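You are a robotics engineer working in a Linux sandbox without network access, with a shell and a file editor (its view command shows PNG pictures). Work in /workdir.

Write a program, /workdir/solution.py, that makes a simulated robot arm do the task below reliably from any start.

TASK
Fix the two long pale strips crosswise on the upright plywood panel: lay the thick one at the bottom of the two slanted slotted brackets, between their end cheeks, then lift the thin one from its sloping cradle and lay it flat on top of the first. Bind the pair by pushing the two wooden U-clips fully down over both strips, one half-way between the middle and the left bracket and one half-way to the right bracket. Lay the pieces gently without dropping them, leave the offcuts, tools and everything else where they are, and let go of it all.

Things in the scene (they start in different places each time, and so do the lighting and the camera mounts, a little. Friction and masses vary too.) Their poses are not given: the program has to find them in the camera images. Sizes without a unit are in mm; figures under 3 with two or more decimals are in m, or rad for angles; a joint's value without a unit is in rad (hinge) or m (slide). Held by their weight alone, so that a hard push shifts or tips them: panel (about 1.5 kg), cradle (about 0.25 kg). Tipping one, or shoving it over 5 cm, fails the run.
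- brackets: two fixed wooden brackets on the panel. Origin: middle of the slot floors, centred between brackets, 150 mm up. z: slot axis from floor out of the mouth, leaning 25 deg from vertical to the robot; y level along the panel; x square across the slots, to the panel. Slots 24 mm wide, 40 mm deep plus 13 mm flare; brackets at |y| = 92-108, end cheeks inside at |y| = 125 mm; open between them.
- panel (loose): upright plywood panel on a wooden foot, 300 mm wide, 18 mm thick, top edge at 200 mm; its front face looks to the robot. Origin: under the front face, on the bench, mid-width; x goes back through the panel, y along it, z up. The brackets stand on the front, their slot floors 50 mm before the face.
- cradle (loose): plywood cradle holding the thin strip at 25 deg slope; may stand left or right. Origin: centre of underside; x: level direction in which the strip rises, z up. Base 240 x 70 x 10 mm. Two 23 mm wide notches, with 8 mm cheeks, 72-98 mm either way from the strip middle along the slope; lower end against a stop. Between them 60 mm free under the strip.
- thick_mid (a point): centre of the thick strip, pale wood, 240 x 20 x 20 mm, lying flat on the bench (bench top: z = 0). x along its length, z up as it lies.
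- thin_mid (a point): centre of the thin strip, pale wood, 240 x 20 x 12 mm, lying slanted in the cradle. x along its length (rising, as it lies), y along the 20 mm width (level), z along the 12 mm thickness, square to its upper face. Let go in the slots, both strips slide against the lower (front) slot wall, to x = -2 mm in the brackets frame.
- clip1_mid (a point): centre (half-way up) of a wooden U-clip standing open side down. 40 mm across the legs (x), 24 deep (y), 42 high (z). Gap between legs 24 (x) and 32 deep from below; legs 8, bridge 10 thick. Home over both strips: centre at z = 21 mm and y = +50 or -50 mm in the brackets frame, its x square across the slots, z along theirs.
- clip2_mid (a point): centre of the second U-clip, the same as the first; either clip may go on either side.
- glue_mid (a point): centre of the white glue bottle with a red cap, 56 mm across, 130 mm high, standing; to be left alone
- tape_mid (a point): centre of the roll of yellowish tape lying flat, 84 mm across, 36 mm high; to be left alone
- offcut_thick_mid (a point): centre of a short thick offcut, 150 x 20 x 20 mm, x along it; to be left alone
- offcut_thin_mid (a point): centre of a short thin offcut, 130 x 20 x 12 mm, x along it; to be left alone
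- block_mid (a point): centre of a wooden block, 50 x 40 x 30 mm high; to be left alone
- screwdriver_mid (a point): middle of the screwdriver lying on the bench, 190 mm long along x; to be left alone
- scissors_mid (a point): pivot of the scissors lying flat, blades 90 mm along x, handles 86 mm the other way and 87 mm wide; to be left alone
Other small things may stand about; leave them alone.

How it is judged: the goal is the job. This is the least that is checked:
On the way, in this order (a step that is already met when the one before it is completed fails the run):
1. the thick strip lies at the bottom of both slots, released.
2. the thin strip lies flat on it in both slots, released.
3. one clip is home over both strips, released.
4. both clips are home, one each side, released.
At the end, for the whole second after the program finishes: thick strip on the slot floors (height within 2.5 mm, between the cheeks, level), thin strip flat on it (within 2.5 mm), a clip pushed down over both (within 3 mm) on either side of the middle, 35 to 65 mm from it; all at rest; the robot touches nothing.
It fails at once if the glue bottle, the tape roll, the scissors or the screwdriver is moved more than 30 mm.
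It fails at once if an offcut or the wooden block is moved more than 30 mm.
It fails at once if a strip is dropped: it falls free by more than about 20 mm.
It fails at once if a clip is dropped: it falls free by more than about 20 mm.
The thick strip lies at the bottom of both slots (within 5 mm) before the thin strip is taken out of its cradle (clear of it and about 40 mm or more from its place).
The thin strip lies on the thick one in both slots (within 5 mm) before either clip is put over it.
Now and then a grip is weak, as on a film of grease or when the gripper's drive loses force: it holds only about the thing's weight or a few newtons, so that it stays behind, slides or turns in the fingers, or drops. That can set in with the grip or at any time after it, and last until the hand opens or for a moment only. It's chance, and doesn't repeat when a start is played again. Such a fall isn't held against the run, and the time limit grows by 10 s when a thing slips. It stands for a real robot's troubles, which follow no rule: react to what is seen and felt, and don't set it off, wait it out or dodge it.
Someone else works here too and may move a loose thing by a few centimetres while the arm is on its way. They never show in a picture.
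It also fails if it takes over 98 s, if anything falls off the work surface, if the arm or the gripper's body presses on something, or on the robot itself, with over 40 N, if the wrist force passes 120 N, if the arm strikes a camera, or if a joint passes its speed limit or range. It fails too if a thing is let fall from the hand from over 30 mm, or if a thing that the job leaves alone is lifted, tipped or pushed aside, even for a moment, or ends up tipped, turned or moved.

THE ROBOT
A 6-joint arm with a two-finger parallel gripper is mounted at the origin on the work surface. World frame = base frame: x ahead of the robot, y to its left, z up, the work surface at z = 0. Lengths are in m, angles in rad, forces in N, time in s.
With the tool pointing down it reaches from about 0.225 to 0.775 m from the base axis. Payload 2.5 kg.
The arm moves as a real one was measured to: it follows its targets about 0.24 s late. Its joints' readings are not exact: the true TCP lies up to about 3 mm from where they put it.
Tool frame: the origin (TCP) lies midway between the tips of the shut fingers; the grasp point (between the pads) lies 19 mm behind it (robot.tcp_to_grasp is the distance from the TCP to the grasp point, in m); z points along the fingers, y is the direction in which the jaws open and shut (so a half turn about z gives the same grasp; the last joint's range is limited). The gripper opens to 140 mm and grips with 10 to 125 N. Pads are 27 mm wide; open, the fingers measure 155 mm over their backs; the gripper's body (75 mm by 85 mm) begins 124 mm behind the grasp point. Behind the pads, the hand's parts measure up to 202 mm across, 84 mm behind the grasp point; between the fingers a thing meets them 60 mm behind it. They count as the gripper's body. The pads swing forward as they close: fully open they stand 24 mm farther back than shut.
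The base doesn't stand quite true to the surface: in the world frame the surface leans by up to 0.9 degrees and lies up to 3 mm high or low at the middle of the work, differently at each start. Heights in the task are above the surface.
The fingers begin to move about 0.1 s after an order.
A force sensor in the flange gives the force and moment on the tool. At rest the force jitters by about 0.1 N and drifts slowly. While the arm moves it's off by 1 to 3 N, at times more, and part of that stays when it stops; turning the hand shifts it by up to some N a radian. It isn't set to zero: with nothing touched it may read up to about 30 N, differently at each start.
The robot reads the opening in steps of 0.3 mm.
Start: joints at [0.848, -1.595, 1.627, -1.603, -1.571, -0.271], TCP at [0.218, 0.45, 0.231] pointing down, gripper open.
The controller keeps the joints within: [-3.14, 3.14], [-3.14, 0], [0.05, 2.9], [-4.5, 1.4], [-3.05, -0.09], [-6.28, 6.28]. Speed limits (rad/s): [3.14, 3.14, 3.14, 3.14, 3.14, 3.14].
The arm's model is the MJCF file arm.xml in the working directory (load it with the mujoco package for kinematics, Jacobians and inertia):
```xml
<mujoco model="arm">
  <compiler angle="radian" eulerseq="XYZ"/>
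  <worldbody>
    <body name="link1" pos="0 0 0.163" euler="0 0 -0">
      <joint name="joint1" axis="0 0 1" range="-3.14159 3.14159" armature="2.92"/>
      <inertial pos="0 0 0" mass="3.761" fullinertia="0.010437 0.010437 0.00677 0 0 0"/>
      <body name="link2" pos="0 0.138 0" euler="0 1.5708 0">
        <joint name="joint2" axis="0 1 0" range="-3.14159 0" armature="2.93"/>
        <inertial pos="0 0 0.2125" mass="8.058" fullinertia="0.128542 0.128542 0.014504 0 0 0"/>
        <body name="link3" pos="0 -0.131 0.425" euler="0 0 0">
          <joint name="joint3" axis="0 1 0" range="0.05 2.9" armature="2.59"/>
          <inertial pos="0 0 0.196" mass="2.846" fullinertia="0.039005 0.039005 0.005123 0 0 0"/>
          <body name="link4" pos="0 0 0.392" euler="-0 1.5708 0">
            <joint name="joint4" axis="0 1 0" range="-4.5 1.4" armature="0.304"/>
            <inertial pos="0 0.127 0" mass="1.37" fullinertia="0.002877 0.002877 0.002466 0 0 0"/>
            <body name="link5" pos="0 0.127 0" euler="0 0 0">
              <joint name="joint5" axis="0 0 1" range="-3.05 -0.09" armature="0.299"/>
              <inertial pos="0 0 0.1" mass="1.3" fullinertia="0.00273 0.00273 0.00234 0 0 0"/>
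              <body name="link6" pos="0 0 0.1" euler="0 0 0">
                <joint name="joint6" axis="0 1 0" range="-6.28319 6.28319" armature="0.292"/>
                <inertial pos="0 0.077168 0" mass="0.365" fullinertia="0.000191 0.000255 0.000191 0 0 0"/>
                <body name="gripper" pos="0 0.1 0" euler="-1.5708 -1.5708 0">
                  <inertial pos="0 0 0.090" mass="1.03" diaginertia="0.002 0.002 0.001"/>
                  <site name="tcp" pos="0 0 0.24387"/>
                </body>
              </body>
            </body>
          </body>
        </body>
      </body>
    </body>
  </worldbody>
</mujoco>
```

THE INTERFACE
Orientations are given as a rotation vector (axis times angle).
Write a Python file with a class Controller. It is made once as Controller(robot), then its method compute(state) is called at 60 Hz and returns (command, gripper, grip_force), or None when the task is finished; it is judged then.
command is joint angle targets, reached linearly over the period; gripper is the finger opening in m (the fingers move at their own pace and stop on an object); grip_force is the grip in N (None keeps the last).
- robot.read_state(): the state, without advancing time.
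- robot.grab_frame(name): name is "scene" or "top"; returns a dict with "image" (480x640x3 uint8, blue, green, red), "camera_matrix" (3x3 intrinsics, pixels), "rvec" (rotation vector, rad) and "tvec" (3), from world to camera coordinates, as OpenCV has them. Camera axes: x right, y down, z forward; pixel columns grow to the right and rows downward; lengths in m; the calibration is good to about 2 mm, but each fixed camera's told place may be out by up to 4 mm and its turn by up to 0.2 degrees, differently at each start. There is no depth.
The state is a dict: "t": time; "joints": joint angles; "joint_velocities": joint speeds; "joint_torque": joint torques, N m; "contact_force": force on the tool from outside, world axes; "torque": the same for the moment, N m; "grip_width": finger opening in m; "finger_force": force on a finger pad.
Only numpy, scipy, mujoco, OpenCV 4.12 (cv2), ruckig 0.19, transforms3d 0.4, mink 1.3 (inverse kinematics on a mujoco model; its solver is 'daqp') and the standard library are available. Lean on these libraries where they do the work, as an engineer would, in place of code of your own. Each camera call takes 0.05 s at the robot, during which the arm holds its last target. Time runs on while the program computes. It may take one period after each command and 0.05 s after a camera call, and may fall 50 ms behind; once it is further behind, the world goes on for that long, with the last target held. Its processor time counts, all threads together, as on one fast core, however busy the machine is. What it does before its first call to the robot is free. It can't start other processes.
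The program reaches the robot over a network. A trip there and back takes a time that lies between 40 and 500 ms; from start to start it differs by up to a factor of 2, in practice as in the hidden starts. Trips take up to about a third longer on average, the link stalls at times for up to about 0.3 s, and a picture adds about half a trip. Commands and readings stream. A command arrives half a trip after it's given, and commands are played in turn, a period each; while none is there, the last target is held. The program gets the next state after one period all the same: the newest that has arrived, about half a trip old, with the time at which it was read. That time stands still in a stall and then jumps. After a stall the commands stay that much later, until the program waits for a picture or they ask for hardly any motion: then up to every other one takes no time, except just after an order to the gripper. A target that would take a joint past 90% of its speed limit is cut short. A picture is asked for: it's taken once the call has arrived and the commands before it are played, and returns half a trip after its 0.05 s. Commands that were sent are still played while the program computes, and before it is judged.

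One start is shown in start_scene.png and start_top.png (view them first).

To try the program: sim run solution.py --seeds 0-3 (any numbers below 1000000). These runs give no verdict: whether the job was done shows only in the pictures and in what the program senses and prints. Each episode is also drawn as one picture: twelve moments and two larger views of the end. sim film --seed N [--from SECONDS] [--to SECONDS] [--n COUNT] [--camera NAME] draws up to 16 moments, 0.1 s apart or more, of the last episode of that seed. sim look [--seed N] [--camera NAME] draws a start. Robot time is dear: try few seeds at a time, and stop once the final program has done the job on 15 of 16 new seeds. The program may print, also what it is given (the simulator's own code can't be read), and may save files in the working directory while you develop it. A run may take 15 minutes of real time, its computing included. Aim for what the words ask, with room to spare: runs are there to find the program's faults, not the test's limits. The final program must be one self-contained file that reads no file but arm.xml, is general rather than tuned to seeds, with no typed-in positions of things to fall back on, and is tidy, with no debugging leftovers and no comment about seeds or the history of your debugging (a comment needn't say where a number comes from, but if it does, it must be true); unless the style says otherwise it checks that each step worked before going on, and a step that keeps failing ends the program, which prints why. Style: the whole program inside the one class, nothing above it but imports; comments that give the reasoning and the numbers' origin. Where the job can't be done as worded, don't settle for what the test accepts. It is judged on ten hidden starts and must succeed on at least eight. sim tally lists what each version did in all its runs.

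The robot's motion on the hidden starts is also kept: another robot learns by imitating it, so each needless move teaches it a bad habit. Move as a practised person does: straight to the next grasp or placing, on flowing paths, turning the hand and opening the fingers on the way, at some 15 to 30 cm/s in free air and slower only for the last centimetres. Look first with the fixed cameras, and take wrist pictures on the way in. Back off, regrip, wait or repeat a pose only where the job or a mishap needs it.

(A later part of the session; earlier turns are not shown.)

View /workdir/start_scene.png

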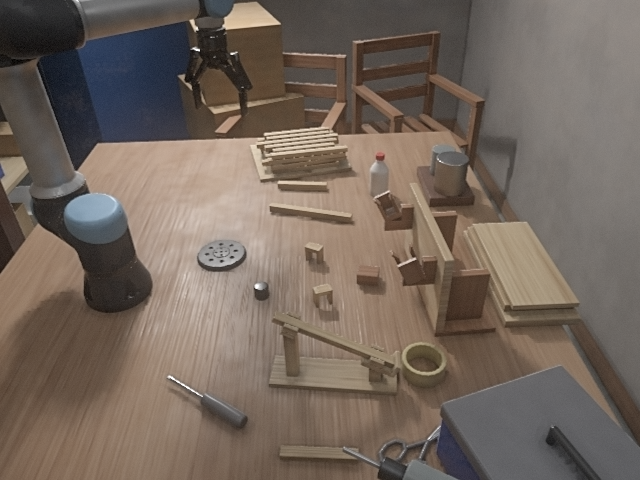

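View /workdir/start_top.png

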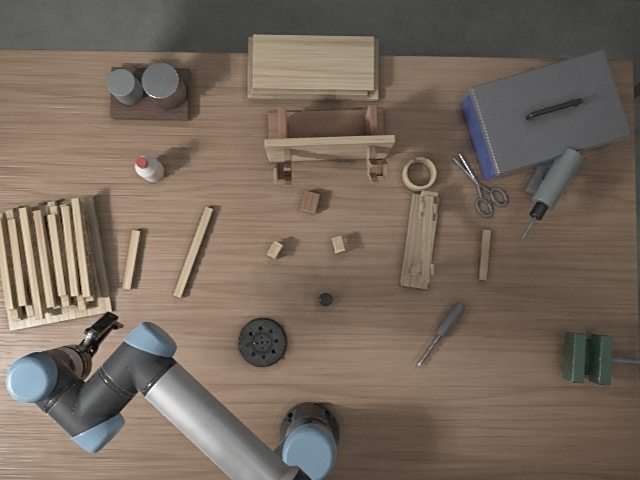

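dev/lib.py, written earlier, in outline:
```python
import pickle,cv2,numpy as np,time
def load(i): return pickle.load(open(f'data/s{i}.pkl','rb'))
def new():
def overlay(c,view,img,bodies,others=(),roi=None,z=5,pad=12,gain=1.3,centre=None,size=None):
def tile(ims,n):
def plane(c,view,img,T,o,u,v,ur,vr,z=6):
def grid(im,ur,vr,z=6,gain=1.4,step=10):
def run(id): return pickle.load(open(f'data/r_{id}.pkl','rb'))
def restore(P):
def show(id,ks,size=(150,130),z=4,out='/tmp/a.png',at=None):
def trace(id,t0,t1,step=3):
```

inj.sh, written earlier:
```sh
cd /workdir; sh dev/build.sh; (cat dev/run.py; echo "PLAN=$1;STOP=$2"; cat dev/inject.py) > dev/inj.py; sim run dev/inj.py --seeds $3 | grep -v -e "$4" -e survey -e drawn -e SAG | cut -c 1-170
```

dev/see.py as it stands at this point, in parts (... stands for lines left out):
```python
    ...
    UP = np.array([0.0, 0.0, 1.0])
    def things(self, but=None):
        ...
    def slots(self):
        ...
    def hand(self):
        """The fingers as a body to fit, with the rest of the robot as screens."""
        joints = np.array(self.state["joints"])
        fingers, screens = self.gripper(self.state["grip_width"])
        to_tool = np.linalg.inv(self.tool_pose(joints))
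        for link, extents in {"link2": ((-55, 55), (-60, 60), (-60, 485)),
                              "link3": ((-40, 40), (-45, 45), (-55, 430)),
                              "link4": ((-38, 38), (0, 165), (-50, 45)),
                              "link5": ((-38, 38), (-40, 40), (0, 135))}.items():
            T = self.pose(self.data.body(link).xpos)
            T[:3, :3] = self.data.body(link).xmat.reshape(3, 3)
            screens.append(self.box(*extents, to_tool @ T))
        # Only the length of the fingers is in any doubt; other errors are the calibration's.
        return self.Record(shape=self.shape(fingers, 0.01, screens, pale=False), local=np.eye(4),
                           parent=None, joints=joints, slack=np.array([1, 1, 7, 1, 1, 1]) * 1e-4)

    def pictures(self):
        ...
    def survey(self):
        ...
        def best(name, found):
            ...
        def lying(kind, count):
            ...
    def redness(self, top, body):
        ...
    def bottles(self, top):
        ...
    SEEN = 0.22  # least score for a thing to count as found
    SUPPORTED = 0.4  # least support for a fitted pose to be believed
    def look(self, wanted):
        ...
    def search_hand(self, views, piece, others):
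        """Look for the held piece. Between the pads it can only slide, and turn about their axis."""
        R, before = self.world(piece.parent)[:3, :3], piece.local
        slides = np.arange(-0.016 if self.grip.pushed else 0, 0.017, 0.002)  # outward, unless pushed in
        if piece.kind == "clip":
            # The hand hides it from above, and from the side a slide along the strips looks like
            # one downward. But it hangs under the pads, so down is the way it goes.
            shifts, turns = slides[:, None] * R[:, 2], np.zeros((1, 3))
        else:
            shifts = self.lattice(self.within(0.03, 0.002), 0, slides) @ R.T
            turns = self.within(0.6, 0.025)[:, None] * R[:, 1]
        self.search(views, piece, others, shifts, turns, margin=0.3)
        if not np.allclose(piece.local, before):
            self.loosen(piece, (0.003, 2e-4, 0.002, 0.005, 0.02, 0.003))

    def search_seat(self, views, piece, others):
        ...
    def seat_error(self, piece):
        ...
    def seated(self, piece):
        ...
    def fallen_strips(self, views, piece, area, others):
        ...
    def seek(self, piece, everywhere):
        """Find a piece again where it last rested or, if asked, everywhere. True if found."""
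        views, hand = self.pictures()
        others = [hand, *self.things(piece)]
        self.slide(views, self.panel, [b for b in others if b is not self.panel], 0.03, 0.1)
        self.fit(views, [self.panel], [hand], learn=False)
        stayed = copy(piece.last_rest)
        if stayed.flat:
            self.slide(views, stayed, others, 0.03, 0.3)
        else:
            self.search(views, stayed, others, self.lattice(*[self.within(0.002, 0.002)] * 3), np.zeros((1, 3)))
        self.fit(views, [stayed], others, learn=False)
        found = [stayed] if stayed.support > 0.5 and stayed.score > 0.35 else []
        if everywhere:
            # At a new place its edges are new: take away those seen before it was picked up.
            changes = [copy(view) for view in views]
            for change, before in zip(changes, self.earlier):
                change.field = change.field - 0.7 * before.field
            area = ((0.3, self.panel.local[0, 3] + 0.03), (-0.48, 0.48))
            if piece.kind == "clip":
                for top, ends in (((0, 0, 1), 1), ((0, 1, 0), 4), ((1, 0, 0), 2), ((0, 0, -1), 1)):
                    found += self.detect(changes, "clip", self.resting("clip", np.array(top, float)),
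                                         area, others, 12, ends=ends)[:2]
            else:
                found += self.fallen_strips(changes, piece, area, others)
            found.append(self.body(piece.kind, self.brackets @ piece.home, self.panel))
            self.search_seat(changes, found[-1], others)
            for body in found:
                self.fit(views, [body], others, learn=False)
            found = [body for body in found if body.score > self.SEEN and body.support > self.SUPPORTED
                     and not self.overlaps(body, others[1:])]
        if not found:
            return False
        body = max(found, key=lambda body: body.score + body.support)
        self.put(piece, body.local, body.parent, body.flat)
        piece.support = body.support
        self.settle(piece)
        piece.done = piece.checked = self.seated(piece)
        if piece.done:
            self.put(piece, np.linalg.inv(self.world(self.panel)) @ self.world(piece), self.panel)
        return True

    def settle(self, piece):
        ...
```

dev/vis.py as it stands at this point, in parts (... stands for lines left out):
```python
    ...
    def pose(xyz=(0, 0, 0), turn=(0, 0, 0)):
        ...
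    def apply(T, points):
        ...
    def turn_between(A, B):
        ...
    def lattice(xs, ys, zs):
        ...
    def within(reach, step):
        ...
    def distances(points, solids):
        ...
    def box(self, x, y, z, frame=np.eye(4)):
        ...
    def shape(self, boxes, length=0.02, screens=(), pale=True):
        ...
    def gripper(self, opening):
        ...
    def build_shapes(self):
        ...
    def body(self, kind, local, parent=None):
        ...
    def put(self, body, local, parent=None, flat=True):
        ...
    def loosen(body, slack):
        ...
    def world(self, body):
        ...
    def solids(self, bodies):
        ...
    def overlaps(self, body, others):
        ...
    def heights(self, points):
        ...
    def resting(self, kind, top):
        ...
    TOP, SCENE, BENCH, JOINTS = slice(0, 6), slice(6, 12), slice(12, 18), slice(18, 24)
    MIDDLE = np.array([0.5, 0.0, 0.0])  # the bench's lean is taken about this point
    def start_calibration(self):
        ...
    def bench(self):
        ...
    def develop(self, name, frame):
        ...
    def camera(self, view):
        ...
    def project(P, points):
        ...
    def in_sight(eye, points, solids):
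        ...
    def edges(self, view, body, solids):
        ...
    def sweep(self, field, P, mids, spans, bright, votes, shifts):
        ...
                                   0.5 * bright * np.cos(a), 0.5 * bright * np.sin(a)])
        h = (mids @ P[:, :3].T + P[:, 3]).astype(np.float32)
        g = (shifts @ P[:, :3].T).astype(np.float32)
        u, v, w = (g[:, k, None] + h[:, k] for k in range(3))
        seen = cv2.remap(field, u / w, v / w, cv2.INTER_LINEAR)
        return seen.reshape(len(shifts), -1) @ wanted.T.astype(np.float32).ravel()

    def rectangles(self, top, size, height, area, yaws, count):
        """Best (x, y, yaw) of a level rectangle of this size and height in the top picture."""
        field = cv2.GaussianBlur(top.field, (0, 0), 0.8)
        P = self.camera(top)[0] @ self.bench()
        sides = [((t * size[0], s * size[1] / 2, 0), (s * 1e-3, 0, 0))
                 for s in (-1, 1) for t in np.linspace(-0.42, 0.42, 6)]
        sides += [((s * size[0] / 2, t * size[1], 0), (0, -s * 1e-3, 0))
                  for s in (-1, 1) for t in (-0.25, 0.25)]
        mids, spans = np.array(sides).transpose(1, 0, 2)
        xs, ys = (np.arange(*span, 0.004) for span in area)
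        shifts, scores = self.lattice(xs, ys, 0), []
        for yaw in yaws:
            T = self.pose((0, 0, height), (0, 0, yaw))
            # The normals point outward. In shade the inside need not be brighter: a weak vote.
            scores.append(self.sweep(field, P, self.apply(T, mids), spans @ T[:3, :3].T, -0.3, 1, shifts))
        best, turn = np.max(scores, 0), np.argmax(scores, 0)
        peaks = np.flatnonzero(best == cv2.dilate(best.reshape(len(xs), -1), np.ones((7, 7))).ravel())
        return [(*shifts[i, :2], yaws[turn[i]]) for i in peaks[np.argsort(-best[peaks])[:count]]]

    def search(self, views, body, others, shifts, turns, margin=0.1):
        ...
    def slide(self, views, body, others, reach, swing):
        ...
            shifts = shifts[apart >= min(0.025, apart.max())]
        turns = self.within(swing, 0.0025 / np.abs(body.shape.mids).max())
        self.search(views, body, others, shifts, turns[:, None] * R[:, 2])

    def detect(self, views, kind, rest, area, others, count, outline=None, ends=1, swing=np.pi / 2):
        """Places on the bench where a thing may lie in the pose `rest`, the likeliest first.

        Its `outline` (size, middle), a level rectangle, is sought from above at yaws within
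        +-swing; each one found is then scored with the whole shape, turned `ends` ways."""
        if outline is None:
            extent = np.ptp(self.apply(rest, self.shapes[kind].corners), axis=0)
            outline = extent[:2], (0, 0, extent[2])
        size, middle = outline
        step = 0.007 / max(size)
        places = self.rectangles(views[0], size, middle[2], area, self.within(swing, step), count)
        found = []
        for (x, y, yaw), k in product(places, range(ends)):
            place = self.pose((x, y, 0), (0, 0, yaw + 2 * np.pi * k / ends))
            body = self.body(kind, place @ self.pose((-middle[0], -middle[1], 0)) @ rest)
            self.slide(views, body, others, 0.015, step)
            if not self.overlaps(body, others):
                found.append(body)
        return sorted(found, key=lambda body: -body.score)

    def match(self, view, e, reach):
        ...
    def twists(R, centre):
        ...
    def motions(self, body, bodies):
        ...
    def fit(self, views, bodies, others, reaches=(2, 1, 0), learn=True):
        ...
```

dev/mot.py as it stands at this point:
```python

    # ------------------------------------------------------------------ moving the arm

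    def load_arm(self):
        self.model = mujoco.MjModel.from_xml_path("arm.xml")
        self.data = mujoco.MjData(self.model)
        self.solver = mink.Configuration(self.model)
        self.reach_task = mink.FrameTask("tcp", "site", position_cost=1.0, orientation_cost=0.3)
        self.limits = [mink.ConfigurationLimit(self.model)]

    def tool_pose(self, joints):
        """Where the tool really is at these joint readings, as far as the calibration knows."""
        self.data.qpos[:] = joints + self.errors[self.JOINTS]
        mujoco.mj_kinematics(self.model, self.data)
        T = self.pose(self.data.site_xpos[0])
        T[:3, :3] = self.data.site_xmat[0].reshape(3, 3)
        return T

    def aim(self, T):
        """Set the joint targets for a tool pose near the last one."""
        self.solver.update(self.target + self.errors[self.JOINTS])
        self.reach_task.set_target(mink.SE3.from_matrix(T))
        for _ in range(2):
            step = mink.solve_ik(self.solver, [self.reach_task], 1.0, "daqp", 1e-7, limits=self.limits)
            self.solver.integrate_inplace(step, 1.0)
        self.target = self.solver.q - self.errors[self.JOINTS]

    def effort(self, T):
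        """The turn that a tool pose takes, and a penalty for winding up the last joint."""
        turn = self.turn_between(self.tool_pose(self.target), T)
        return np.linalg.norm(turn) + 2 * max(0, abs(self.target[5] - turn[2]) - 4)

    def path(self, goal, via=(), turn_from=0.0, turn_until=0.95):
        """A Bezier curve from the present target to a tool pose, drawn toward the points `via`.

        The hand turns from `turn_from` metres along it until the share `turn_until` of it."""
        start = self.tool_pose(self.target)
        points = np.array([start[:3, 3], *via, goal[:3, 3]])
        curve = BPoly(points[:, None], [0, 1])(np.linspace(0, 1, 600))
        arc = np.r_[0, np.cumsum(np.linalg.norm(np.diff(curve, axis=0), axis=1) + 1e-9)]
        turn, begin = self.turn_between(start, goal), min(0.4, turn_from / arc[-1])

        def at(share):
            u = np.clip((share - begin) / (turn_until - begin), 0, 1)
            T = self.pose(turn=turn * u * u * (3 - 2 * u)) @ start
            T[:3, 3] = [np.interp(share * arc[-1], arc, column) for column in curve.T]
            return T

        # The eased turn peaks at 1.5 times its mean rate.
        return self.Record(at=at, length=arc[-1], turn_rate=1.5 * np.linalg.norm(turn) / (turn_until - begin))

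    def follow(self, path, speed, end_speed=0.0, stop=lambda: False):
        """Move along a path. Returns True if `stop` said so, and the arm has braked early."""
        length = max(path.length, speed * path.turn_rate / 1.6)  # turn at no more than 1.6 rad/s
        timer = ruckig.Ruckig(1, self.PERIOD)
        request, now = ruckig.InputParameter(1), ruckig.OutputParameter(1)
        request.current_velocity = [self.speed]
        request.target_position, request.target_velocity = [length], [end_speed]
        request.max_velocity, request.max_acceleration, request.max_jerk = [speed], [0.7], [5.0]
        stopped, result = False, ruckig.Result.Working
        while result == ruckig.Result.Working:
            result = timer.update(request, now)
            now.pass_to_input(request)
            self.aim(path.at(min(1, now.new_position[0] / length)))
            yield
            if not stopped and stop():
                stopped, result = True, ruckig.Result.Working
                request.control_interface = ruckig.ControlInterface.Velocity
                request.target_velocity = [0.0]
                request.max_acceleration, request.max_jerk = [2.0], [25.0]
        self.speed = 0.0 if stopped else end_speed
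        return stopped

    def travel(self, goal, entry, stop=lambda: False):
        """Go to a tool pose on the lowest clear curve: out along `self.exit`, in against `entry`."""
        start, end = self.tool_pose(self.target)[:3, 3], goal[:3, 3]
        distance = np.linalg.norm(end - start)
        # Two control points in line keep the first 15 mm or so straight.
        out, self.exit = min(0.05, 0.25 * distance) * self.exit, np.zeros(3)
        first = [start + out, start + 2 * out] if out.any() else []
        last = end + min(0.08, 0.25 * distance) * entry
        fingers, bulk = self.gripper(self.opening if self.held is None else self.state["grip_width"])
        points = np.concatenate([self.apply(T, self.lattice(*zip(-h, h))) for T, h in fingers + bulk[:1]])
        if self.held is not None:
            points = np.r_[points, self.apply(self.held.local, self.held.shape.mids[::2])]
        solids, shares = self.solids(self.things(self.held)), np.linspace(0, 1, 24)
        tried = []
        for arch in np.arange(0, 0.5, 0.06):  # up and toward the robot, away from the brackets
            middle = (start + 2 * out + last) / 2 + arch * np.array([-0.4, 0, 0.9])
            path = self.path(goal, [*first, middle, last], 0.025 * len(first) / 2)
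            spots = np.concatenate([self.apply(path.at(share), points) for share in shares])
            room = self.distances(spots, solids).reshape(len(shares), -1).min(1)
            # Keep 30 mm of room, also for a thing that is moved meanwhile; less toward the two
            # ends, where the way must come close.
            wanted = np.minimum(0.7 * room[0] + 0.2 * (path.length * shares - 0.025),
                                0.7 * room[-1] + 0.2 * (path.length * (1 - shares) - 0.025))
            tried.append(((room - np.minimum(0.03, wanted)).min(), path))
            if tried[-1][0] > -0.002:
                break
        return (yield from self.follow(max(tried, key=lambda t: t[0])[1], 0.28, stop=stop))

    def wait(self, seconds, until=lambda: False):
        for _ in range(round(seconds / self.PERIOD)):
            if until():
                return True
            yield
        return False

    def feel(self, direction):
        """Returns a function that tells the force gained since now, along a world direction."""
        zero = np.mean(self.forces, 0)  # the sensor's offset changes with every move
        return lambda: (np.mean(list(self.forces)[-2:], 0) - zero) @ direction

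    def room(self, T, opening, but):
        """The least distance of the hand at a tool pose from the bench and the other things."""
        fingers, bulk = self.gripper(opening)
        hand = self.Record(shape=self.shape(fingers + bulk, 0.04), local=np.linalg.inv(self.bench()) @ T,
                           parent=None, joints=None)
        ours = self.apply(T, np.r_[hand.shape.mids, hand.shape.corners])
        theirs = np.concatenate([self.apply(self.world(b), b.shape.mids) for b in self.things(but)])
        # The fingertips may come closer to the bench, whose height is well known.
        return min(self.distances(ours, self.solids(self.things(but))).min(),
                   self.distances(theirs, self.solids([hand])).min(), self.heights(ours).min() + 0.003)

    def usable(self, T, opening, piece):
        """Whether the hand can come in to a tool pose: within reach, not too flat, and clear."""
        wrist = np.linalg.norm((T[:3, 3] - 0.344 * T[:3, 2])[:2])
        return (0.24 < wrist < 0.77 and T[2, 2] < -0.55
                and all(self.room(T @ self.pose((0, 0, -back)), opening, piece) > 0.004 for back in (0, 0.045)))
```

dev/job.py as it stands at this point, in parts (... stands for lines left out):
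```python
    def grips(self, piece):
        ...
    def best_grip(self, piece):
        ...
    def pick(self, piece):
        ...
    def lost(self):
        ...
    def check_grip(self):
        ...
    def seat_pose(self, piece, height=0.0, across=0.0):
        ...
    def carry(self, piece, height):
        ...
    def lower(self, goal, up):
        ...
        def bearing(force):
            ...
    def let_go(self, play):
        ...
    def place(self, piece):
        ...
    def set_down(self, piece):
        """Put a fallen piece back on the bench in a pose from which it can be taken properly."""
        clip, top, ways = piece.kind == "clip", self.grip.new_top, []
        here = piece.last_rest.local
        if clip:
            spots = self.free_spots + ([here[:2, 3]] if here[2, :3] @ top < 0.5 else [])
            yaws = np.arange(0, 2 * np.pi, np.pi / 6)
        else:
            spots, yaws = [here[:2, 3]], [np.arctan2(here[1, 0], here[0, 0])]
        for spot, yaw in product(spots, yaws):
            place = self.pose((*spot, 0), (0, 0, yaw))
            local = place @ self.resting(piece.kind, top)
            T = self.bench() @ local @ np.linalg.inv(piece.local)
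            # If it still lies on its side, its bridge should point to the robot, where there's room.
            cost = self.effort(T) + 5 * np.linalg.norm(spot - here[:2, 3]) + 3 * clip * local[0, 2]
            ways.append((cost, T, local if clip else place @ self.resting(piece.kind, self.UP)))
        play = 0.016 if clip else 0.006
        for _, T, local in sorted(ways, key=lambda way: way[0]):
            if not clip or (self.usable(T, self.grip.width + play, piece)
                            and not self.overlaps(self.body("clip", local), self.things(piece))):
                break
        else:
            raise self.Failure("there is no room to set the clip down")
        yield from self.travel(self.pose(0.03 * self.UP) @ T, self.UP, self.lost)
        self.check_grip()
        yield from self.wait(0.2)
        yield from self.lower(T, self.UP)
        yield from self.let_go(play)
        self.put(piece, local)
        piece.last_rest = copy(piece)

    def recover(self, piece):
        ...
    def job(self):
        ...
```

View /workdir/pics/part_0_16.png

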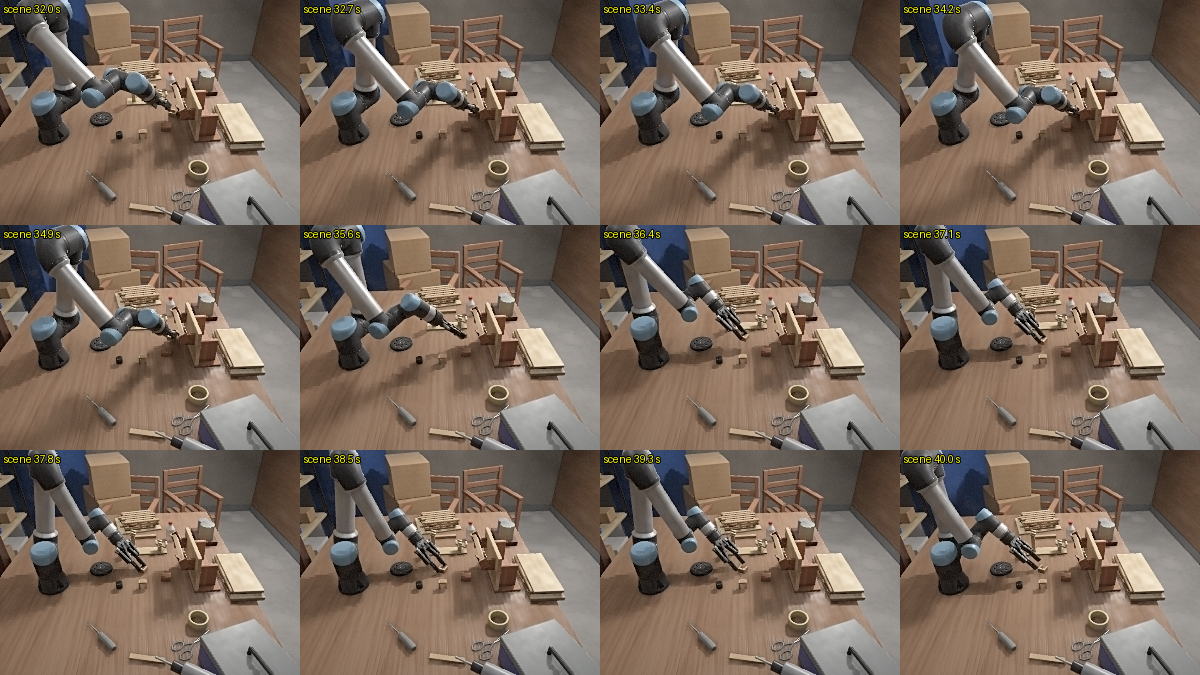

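```bash
cd /workdir/dev; python - <<'E'
s=open('see.py').read()
a=s.index("        to_tool = np.linalg.inv(self.tool_pose(joints))");b=s.index("        # Only the length of the fingers")
s=s[:a]+"        screens += self.links(joints)\n"+s[b:]
s=s.replace('''                    found += self.detect(changes, "clip", self.resting("clip", np.array(top, float)),
                                         area, others, 12, ends=ends)[:2]
''','''                    rest = self.resting("clip", np.array(top, float))
                    found += self.detect(changes, "clip", rest, area, others, 12, ends=ends)[:2]
                    found += self.detect(changes[::-1], "clip", rest, under, others, 4, ends=ends)[:1]
''').replace('''            if piece.kind == "clip":
                for top, ends''','''            if piece.kind == "clip":
                x, y = self.panel.local[:2, 3]
                under = ((x - 0.1, x + 0.03), (y - 0.2, y + 0.2))  # only seen from the side
                for top, ends''')
open('see.py','w').write(s)
s=open('vis.py').read()
s=s.replace("def rectangles(self, top,","def rectangles(self, view,").replace("height in the top picture.","height in a picture.").replace("cv2.GaussianBlur(top.field","cv2.GaussianBlur(view.field").replace("P = self.camera(top)[0] @ self.bench()","P = self.camera(view)[0] @ self.bench()")
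s=s.replace("is sought from above at yaws within\n        +-swing;","is sought in the first view at yaws within\n        +-swing;")
open('vis.py','w').write(s)
s=open('mot.py').read()
s=s.replace('''    def aim(self, T):''','''    def links(self, joints):
        """Rough boxes of the upper arm, the forearm and the wrist, in the tool's frame."""
        to_tool, boxes = np.linalg.inv(self.tool_pose(joints)), []
        for link, extents in {"link2": ((-55, 55), (-60, 60), (-60, 485)),
                              "link3": ((-40, 40), (-45, 45), (-55, 430)),
                              "link4": ((-38, 38), (0, 165), (-50, 45)),
                              "link5": ((-38, 38), (-40, 40), (0, 135))}.items():
            T = self.pose(self.data.body(link).xpos)
            T[:3, :3] = self.data.body(link).xmat.reshape(3, 3)
            boxes.append(self.box(*extents, to_tool @ T))
        return boxes

    def aim(self, T):''')
s=s.replace("path.turn_rate / 1.6)  # turn at no more than 1.6","path.turn_rate / 1.5)  # turn at no more than 1.5")
s=s[:s.index("    def room(")]+'''    def usable(self, T, opening, piece):
        """Whether the arm can take a tool pose, and come in to it, clear of all but the piece."""
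        if T[2, 2] > -0.55:  # the hand would lie too flat
            return False
        before, path = self.target, self.path(T)
        for share in np.linspace(0.125, 1, 8):
            self.aim(path.at(share))
        joints, self.target = self.target, before
        # With the elbow bent much beyond 2.5 rad, the wrist comes against the shoulder.
        if not 0.4 < joints[2] < 2.5 or np.abs(self.tool_pose(joints) - T).max() > 0.002:
            return False
        fingers, bulk = self.gripper(opening)
        robot = self.Record(shape=self.shape(fingers + bulk + self.links(joints)[1:], 0.04),
                            parent=None, joints=None)
        others = self.things(piece)
        theirs = np.concatenate([self.apply(self.world(b), b.shape.mids) for b in others])
        for back in (0, 0.045):
            robot.local = np.linalg.inv(self.bench()) @ T @ self.pose((0, 0, -back))
            ours = self.apply(self.world(robot), np.r_[robot.shape.mids, robot.shape.corners])
            # The fingertips may come closest to the bench, whose height is well known.
            if (self.heights(ours).min() < 0.001 or self.distances(ours, self.solids(others)).min() < 0.004
                    or self.distances(theirs, self.solids([robot])).min() < 0.004):
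                return False
        return True
'''
open('mot.py','w').write(s)
s=open('job.py').read()
a=s.index("            # If it still lies on its side");b=s.index("        yield from self.travel(self.pose(0.03 * self.UP)")
s=s[:a]+'''            cost = self.effort(T) + 5 * np.linalg.norm(spot - here[:2, 3])
            ways.append((cost, T, local if clip else place @ self.resting(piece.kind, self.UP)))
        play = 0.016 if clip else 0.006

        def handy(T, local):
            """The hand has room to put the clip there, and to go on with it from there."""
            there = self.body("clip", local)
            return (not self.overlaps(there, self.things(piece)) and self.usable(T, self.grip.width + play, piece)
                    and any(self.usable(grip.pose, grip.opening, piece)
                            for grip in self.grips(there) if grip.cost < (0.1 if top[2] == 1 else 5)))

        for _, T, local in sorted(ways, key=lambda way: way[0]):
            if not clip or handy(T, local):
                break
        else:
            raise self.Failure("there is no room to set the clip down")
'''+s[b:]
open('job.py','w').write(s)
E
sh inj.sh "{2:(.7,1.4),3:(.7,1.4)}" 0 16-19 "\(pick\|carry\) thi"
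```

```text
seed 16: ran (34.23 s, 3.88 s of it while the program computed)
  peaks (forces smoothed over 0.04 s; joint_speed as a share of its limit): {'wrist_N': 14.95, 'joint_speed': 0.58}; upsets: ['thick_strip was moved 20 mm at 4.4 s']
  printed:
    log 137326
    12.1    lower True gap 1.5 My 0.00..0.10 Fz 1.7 1.7
    21.4    lower True gap 1.5 My -0.02..0.03 Fz 1.1 1.9
    23.6 #5 pick clip cpu0.08 pan 0.43/0.71 0.54/0.68 d [ 1.3 -0.3  0.3] [ 0.  -0.  -0.6] | thick 0.58 [1.  0.4 0.4] | thin 0.69 [-0.4 -0.2 -0.1]
    26.3 INJECTED 0.9
    The clip slipped out of the fingers.
    26.7 RECOVER from carry clip
    27.3 #6 seek clip False False cpu0.08 0.68 [456.6  93.3  22.2] up [ 0. -0.  1.] flat True done False
    29.7 #7 seek clip True False cpu0.74 0.68 [456.6  93.3  22.2] up [ 0. -0.  1.] flat True done False
    31.4 #8 seek clip True False cpu0.75 0.68 [456.6  93.3  22.2] up [ 0. -0.  1.] flat True done False
    Giving up: the clip can't be found.
seed 17: ran (80.69 s, 5.32 s of it while the program computed)
  peaks (forces smoothed over 0.04 s; joint_speed as a share of its limit): {'wrist_N': 24.6, 'joint_speed': 0.6}
  printed:
    log 218574
    12.0    lower True gap 1.1 My -0.00..0.08 Fz 1.3 4.6
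    20.7    lower True gap 0.0 My -0.02..0.03 Fz 0.5 1.6
    22.9 #5 pick clip cpu0.08 pan 0.42/0.68 0.56/0.82 d [ 3.7 -2.1 -0. ] [ 0.  -0.  -0.7] | thick 0.47 [-0.1  0.5  0.1] | thin 0.76 [0.3 0.2 0.2]
    25.9 INJECTED 1.3
    26.4 #6 carry clip cpu0.06 pan 0.43/0.68 0.01/0.25 d [ 0.2 -0.  -0.6] [-0.  0. -0.] | thick 0.47 [-0.2  0.   0.1] | thin 0.72 [0.4 0.  0.3]
    The clip slipped out of the fingers.
    26.4 RECOVER from carry clip
    27.0 #7 seek clip False False cpu0.08 0.25 [447.7  66.6  22.3] up [0. 0. 1.] flat True done False
    29.3 #8 seek clip True True cpu0.78 0.78 [559.2  73.1  22.7] up [ 1.  0. -0.] flat True done False
    32.6 #9 pick clip cpu0.07 pan 0.43/0.67 0.56/0.72 d [0.2 0.4 0.1] [-0.   0.   0.1] | thick 0.54 [-0.2 -0.   0.1] | thin 0.64 [ 0.5 -0.3  0.4]
    34.2 grip cost 8.0 [1. 0. 0.] [ 0.  0. -1.]
    37.4    lower True gap 1.2 My -0.04..0.01 Fz 0.9 4.9
    40.0 #10 pick clip cpu0.07 pan 0.45/0.67 0.69/0.79 d [ 0.5  0.5 -0.1] [ 0.  -0.   0.8] | thick 0.44 [-0.2  0.   0. ] | thin 0.76 [ 0.5 -0.   0.5]
    41.6 grip cost 4.6 [0. 0. 1.] [ 0.4  0.6 -0.7]
    46.5    lower True gap -0.2 My -0.04..0.03 Fz 0.8 4.4
    50.8 #11 pick clip cpu0.07 pan 0.45/0.68 0.47/0.65 d [0.4 0.4 0.2] [ 0.  -0.   2.2] | thick 0.45 [-0.2  0.3  0. ] | thin 0.76 [0.5 0.1 0.6]
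    54.8 #12 carry clip cpu0.06 pan 0.42/0.68 0.28/0.64 d [ 0.3  0.  -0.4] [ 0.  0. -0.] | thick 0.54 [-0.2  0.1  0. ] | thin 0.65 [ 0.6 -0.1  0.7]
    57.3    lower True gap -4.8 My 0.00..0.14 Fz 2.4 2.3
    59.9 #13 pick clip cpu0.08 pan 0.45/0.67 0.54/0.74 d [ 3.  -1.8  0. ] [ 0.  -0.   0.8] | thin 0.74 [ 0.6 -0.   0.7] | clip 0.74 [-1.4 -0.1 -0.1]
    62.4 INJECTED 0.7
    The clip slipped out of the fingers.
    62.8 RECOVER from carry clip
    63.4 #14 seek clip False False cpu0.08 0.74 [476.  -48.5  21.7] up [0. 0. 1.] flat True done False
    65.6 #15 seek clip True True cpu0.72 0.77 [518.5 -83.4  21.8] up [0. 0. 1.] flat True done False
    68.5 #16 pick clip cpu0.07 pan 0.46/0.68 0.58/0.76 d [ 0.5 -0.3 -0. ] [ 0.  -0.  -0.4] | thin 0.73 [ 0.6 -0.1  0.7] | clip 0.73 [-1.3 -0.1 -0.1]
    The clip slipped out of the fingers.
    70.9 RECOVER from carry clip
    71.5 #17 seek clip False True cpu0.08 0.76 [519.2 -83.4  21.8] up [0. 0. 1.] flat True done False
    72.8 #18 pick clip cpu0.07 pan 0.46/0.69 0.59/0.76 d [ 0.3 -0.   0. ] [ 0.  -0.   0.1] | thin 0.73 [ 0.6 -0.   0.7] | clip 0.72 [-1.3 -0.1 -0.1]
    76.1 #19 carry clip cpu0.07 pan 0.45/0.68 0.29/0.59 d [-0.2 -0.  -0.1] [ 0.1  0.  -0. ] | thin 0.70 [ 0.6 -0.   0.7] | clip 0.72 [-1.6 -0.2 -0.5]
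    77.8    lower True gap 0.1 My 0.00..0.13 Fz 1.5 0.0
    79.2 #20 after clip cpu0.07 pan 0.42/0.67 0.36/0.60 d [-1.  -0.1 -0.7] [1.6 0.2 0.7] | clip 0.75 [-1.4 -0.2 -0.2] | clip 0.60 [-2.  -0.1  0.1]
seed 18: ran (72.28 s, 4.84 s of it while the program computed)
  peaks (forces smoothed over 0.04 s; joint_speed as a share of its limit): {'wrist_N': 38.32, 'joint_speed': 0.58}; upsets: ['thick_strip was moved 35 mm at 3.0 s']
  printed:
    log 248715
    10.6    lower True gap 0.0 My 0.00..0.06 Fz 1.3 0.4
    19.2    lower True gap 0.1 My -0.01..0.03 Fz 2.5 5.0
    21.4 #5 pick clip cpu0.08 pan 0.40/0.68 0.48/0.66 d [ 0.1 -0.2 -0.1] [ 0.   0.  -1.9] | thick 0.70 [-0.3 -0.5  0.4] | thin 0.53 [ 0.3  0.3 -0.2]
    23.9 INJECTED 0.8
    The clip slipped out of the fingers.
    24.4 RECOVER from carry clip
    25.0 #6 seek clip False False cpu0.08 0.66 [445.1  74.2  21.1] up [ 0. -0.  1.] flat True done False
    27.1 #7 seek clip True True cpu0.74 0.70 [499.4  69.8  22. ] up [0. 0. 1.] flat True done False
    30.0 #8 pick clip cpu0.07 pan 0.43/0.68 0.50/0.65 d [-0.5 -0.3  0. ] [0.  0.  2.3] | thick 0.72 [-0.3 -0.6  0.5] | thin 0.52 [ 0.5  0.2 -0.3]
    33.6 #9 carry clip cpu0.06 pan 0.43/0.69 0.27/0.67 d [-0.1 -0.1 -0.1] [ 0. -0.  0.] | thick 0.57 [-0.2 -0.6  0.5] | thin 0.56 [-0.3  0.2 -0.3]
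    35.4    lower True gap -0.5 My 0.00..0.23 Fz 0.8 2.8
    37.5 #10 pick clip cpu0.09 pan 0.40/0.68 0.45/0.67 d [-1.4 -0.9  0.1] [0.  0.  0.3] | thin 0.60 [-0.2  0.5 -0.4] | clip 0.71 [-2.1  0.4 -0.2]
    40.6 INJECTED 1.3
    41.1 #11 carry clip cpu0.07 pan 0.40/0.67 0.12/0.34 d [-0.3  0.  16.4] [ 0.   0.2 -0. ] | thin 0.67 [-0.5  0.5 -0.4] | clip 0.72 [-2.7  0.5 -0.7]
    The clip slipped out of the fingers.
    41.1 RECOVER from carry clip
    41.7 #12 seek clip False False cpu0.08 0.34 [449.7 -73.5  20.8] up [0. 0. 1.] flat True done False
    44.0 #13 seek clip True True cpu0.72 0.67 [ 574.5 -185.    13.9] up [-0.  1.  0.] flat True done False
    47.3 #14 pick clip cpu0.07 pan 0.43/0.69 0.52/0.66 d [ 0.3 -0.3  0. ] [-0.   0.   0.7] | thin 0.66 [-0.3  0.6 -0.5] | clip 0.67 [-2.8  0.8 -0.7]
    48.8 grip cost 8.9 [0. 1. 0.] [ 0.1  0.4 -0.9]
    52.1    lower True gap 1.0 My -0.03..0.02 Fz 1.0 3.4
    55.4 #15 pick clip cpu0.08 pan 0.44/0.67 0.44/0.64 d [ 1.   1.5 -0.4] [-0.  -0.  -1.2] | thin 0.57 [-0.5  0.5 -0.6] | clip 0.71 [-2.3  0.9 -0.5]
    56.8 grip cost 4.6 [-0. -0.  1.] [-0.  -0.7 -0.7]
    61.3    lower True gap 3.8 My -0.00..0.03 Fz 1.2 1.5
    63.8 #16 pick clip cpu0.07 pan 0.43/0.67 0.54/0.73 d [1.7 0.1 0. ] [ 0.   0.  -1.3] | thin 0.58 [-0.5  0.5 -0.7] | clip 0.71 [-2.2  0.9 -0.4]
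    67.6 #17 carry clip cpu0.06 pan 0.41/0.68 0.26/0.62 d [-0.2 -0.1  0.1] [ 0. -0.  0.] | thin 0.66 [-0.7  0.7 -0.7] | clip 0.70 [-2.1  1.   0.2]
    69.4    lower True gap -0.8 My 0.00..0.14 Fz 0.0 -0.9
    70.8 #18 after clip cpu0.08 pan 0.38/0.68 0.30/0.52 d [-0.7 -0.7 -1.8] [-0. -0. -0.] | clip 0.71 [-2.2  1.  -0.1] | clip 0.52 [-2.5 -0.6 -0.8]
seed 19: ran (111.52 s, 6.88 s of it while the program computed)
  peaks (forces smoothed over 0.04 s; joint_speed as a share of its limit): {'wrist_N': 72.8, 'joint_speed': 0.62}
  printed:
    log 138299
    The thick strip slipped out of the fingers.
    9.1 #2 seek thick False True cpu0.10 0.78 [ 479.5 -291.7    6.6] up [0. 0. 1.] flat True done False
    17.1    lower True gap 0.6 My 0.00..0.12 Fz 0.9 1.2
    25.9    lower True gap 1.2 My 0.00..0.05 Fz 2.0 3.7
    28.4 #7 pick clip cpu0.09 pan 0.40/0.69 0.56/0.73 d [ 3.4 -1.6 -0.1] [ 0.  -0.  -1.9] | thick 0.67 [-0.   0.4  0.2] | thin 0.78 [ 0.3  0.  -0.1]
    31.0 INJECTED 0.8
    The clip slipped out of the fingers.
    31.4 RECOVER from carry clip
    32.1 #8 seek clip False False cpu0.08 0.73 [465.8  65.8  20.8] up [0. 0. 1.] flat True done False
    34.5 #9 seek clip True True cpu0.76 0.74 [625.   35.5  22.5] up [-0. -0. -1.] flat True done False
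    37.9 #10 pick clip cpu0.07 pan 0.45/0.69 0.59/0.74 d [-0.1 -0.2  0.2] [ 0. -0.  0.] | thick 0.72 [-0.1  0.4  0.2] | thin 0.78 [ 0.3  0.2 -0.1]
    39.7 grip cost 8.9 [-0. -0. -1.] [ 0.4  0.1 -0.9]
    41.5    lower False gap 35.4 My -0.99..0.00 Fz 13.9 10.3
    45.6 #11 pick clip cpu0.06 pan 0.49/0.69 0.18/0.38 d [  5.6 -28.1  -0.1] [ 0.   0.  -5.4] | thick 0.67 [-0.1  0.   0.2] | thin 0.79 [ 0.3  0.1 -0.1]
    The clip is not where it was.
    45.6 RECOVER from pick clip
    47.6 #12 seek clip True True cpu0.76 0.79 [ 492.9 -153.    11. ] up [-0.  1. -0.] flat True done False
    50.7 #13 pick clip cpu0.07 pan 0.45/0.69 0.51/0.69 d [0.6 0.1 0. ] [-0.   0.  -1.2] | thick 0.67 [-0.1  0.3  0.2] | thin 0.79 [ 0.3  0.3 -0. ]
    52.4 grip cost 8.0 [0. 1. 0.] [ 0.  0. -1.]
    55.9    lower True gap 0.2 My -0.02..0.02 Fz 2.7 7.3
    58.8 #14 pick clip cpu0.08 pan 0.45/0.69 0.66/0.72 d [ 2.4  0.8 -0. ] [ 0.  -0.   0.7] | thick 0.68 [-0.1  0.5  0.2] | thin 0.81 [0.4 0.2 0.1]
    60.2 grip cost 4.6 [-0. -0.  1.] [ 0.  -0.7 -0.7]
    65.3    lower True gap -0.6 My -0.02..0.01 Fz 0.5 3.3
    67.9 #15 pick clip cpu0.07 pan 0.45/0.69 0.58/0.70 d [ 1.9 -0.9 -0. ] [ 0. -0.  1.] | thick 0.68 [-0.1  0.6  0.2] | thin 0.81 [0.4 0.3 0.1]
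    71.6 #16 carry clip cpu0.07 pan 0.43/0.70 0.26/0.64 d [-0.  -0.  -0.1] [0. 0. 0.] | thick 0.76 [-0.1  0.5  0.1] | thin 0.63 [0.3 0.1 0.2]
    73.5    lower True gap 0.1 My 0.00..0.23 Fz 0.7 1.2
    76.4 #17 pick clip cpu0.09 pan 0.43/0.71 0.40/0.60 d [ 2.6 -1.9 -0. ] [ 0. -0.  0.] | thin 0.78 [ 0.4 -0.5  0.3] | clip 0.74 [-1.5  0.2 -0.2]
    79.1 INJECTED 0.9
    The clip slipped out of the fingers.
    79.5 RECOVER from carry clip
    80.2 #18 seek clip False False cpu0.09 0.60 [464.7 -81.6  19.8] up [0. 0. 1.] flat True done False
    82.6 #19 seek clip True True cpu0.74 0.77 [603.2 -82.2  12.5] up [0. 1. 0.] flat True done False
    86.0 #20 pick clip cpu0.07 pan 0.47/0.70 0.60/0.75 d [-0.3 -0.2  0. ] [ 0.  -0.   0.2] | thin 0.78 [ 0.5 -0.7  0.3] | clip 0.73 [-1.4  0.3 -0.3]
    87.5 grip cost 8.9 [0. 1. 0.] [ 0.4  0.2 -0.9]
    90.5    lower True gap 0.6 My -0.02..0.03 Fz 1.5 5.4
    94.0 #21 pick clip cpu0.09 pan 0.47/0.69 0.50/0.69 d [ 1.8 -0.  -0. ] [-0.  0.  2.] | thin 0.71 [ 0.5 -0.6  0.4] | clip 0.72 [-1.5  0.3 -0.4]
    95.5 grip cost 4.6 [-0. -0.  1.] [-0.3 -0.6 -0.7]
    100.0    lower True gap 3.1 My -0.03..0.03 Fz 0.7 2.2
    102.7 #22 pick clip cpu0.07 pan 0.47/0.70 0.41/0.61 d [ 0.  -2.5 -0.1] [0. 0. 3.] | thin 0.77 [ 0.5 -0.7  0.4] | clip 0.74 [-1.5  0.5 -0.4]
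    106.4 #23 carry clip cpu0.07 pan 0.44/0.70 0.33/0.62 d [-0.1 -0.  -0.1] [0. 0. 0.] | thin 0.67 [ 0.5 -0.7  0.3] | clip 0.72 [-1.3  0.6 -0.4]
    108.3    lower True gap -0.3 My 0.00..0.11 Fz 1.6 7.0
    110.0 #24 after clip cpu0.07 pan 0.43/0.72 0.33/0.54 d [ 1.1 -0.6 -0.3] [ 1.6 -0.   0.8] | clip 0.70 [-1.3  0.8 -0.3] | clip 0.54 [-0.7 -0.  -0. ]
4 run
```

```bash
cd /workdir; sim film --seed 19 --from 39.5 --to 43 --n 8; cd dev; python -c "
from lib import *
P=run('137326')['pics'][8];cv2.imwrite('/tmp/a.png',np.hstack([cv2.resize(P['frames']['top']['image'][90:330,180:480],None,fx=3,fy=3,interpolation=cv2.INTER_CUBIC),cv2.resize(P['frames']['scene']['image'][140:380,200:500],None,fx=3,fy=3,interpolation=cv2.INTER_CUBIC)]))
trace('138299',40.6,42,6)"
```

View /tmp/a.png

```text
picture: /workdir/pics/part_1_19.png
carry clip 40.62 [496.2  -50.95  97.75] [556.2   -1.67 100.17] [ -4.63 -13.44  13.39] [-0.17  1.05  0.28] 0.0 38.8 27.0
carry clip 40.72 [478.1  -66.93  87.76] [537.66 -16.03 103.24] [ -4.72 -12.67  14.62] [-0.26  1.03  0.25] 0.0 38.8 27.0
carry clip 40.82 [466.98 -76.9   74.34] [517.89 -32.7  102.37] [ -4.29 -12.4   13.45] [-0.37  1.01  0.22] 0.0 38.8 27.0
carry clip 40.92 [463.15 -80.38  62.29] [498.1  -50.08  97.37] [ -3.05 -12.66  13.99] [-0.48  1.04  0.21] 0.0 38.8 27.0
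carry clip 41.02 [462.63 -80.86  56.12] [480.97 -65.35  87.87] [ -5.08 -14.6   15.17] [-0.59  1.11  0.18] 0.0 38.8 27.0
carry clip 41.12 [462.62 -80.87  55.07] [469.83 -75.14  75.4 ] [ -7.02 -14.1   13.51] [-0.63  1.15  0.18] 0.0 38.8 27.0
carry clip 41.22 [462.62 -80.87  55.07] [466.53 -79.39  66.03] [-16.28  -9.63  70.66] [ 5.35 -3.11  1.57] 0.0 38.8 32.1
carry clip 41.32 [462.62 -80.87  55.07] [466.98 -80.94  62.22] [-14.01  -5.61  74.41] [ 6.41 -4.25  1.73] 0.0 38.8 34.1
lower clip 41.41 [462.62 -80.87  54.61] [467.1  -81.48  60.92] [-18.16  -5.85  88.98] [ 7.83 -4.5   2.26] 0.0 38.8 35.9
after clip 41.52 [462.63 -80.87  54.34] [466.97 -81.57  60.36] [-14.79  -5.3   82.48] [ 7.39 -4.7   2.06] 56.0 38.8 35.5
after clip 41.62 [462.63 -80.87  54.34] [466.97 -81.64  60.06] [-13.49  -6.73  81.35] [ 6.73 -4.82  1.81] 56.0 38.8 35.5
after clip 41.72 [462.63 -80.87  54.34] [466.69 -81.82  59.35] [ -5.39 -16.89  15.82] [-1.05  0.91 -0.05] 56.0 41.0 0.0
pick clip 41.82 [462.61 -80.88  54.38] [462.7  -80.91  54.68] [ -4.41 -13.78  14.33] [-0.49  1.02  0.21] 50.0 55.9 0.0
pick clip 41.92 [462.49 -80.95  54.66] [462.63 -80.87  54.39] [ -3.83 -13.71  14.34] [-0.5   0.97  0.2 ] 50.0 55.9 0.0
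```

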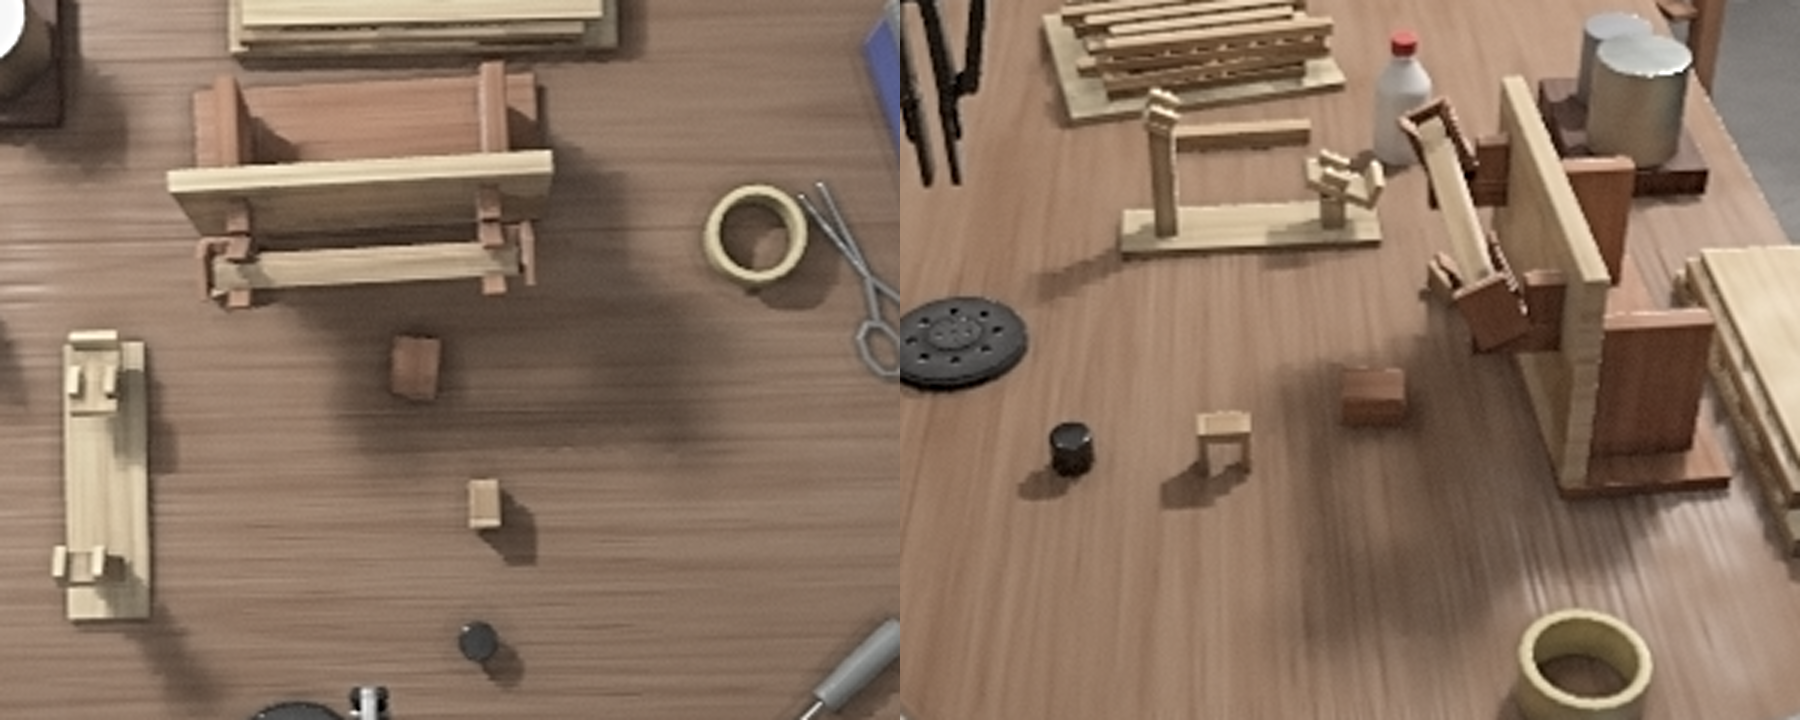

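```bash
cd /workdir/dev; cat > t9.py <<'E'
from lib import *
from copy import copy
ims=[]
for id in('137326','004932'):
    R=run(id);P=R['pics'][8];c,B,V=restore(P);h=c.hand();E=restore(R['pics'][5])[2]
    ch=[copy(v) for v in V]
    for a,b in zip(ch,E): a.field=a.field-.7*b.field
    others=[h]+[b for i,b in enumerate(B) if i!=4];found=[];t=time.time()
    for x,y in product((-.07,-.03),np.arange(-.16,.17,.04)):
        for top,n in(((0,0,1),4),((0,1,0),8),((1,0,0),8),((0,0,-1),4)):
            for k in range(n):
                b=c.body('clip',B[0].local@c.pose((x,y,0),(0,0,k*np.pi/4))@c.resting('clip',np.array(top,float)))
                c.slide(ch,b,others,.02,.4)
                if not c.overlaps(b,others): found.append(b)
    found.sort(key=lambda b:-b.score);print(time.time()-t)
    for b in found[:6]:
        c.fit(V,[b],others,learn=False);print('%.2f %.2f'%(b.score,b.support),b.local[:3,3]*1000,b.local[2,:3],b.local[0,:3])
    for b in found[:2]: ims+=[overlay(c,v,P['frames'][n]['image'],[b],others,z=8,gain=1.5,centre=c.world(b)[:3,3],size=(50,50)) for v,n in zip(V,('top','scene'))]
cv2.imwrite('/tmp/a.png',tile(ims,4))
E
OMP_NUM_THREADS=1 python t9.py
```

View /tmp/a.png

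```text
1.0762476921081543
0.20 0.41 [653.73 144.69  20.02] [ 1. -0.  0.] [-0.    0.02  1.  ]
0.19 0.47 [652.95 137.78  21.02] [ 0. -0. -1.] [ 0.99 -0.12  0.  ]
0.18 0.44 [652.25 128.98  21.01] [0. 0. 1.] [ 1.    0.07 -0.  ]
0.17 0.52 [666.34 185.53  12.07] [0. 1. 0.] [ 0.5  -0.    0.87]
0.17 0.61 [665.42 173.8   12.05] [-0.  1. -0.] [ 0.3  -0.   -0.95]
0.15 0.49 [665.98 185.85  12.07] [-0.  1. -0.] [-0.46 -0.   -0.89]
1.1110177040100098
0.16 0.34 [691.1   93.59  11.91] [-0.  1.  0.] [-1.   -0.    0.06]
0.16 0.41 [690.87  94.49  11.93] [-0.  1.  0.] [-0.99 -0.    0.12]
0.14 0.54 [685.85  84.33  19.9 ] [ 1. -0.  0.] [-0.   -0.04  1.  ]
0.14 0.45 [689.84  94.78  11.91] [0. 1. 0.] [ 0.12 -0.    0.99]
0.14 0.44 [689.86  94.84  11.93] [0. 1. 0.] [ 0.12 -0.    0.99]
0.13 0.48 [679.65  94.57  11.87] [ 0.  1. -0.] [ 0.99 -0.   -0.11]
```

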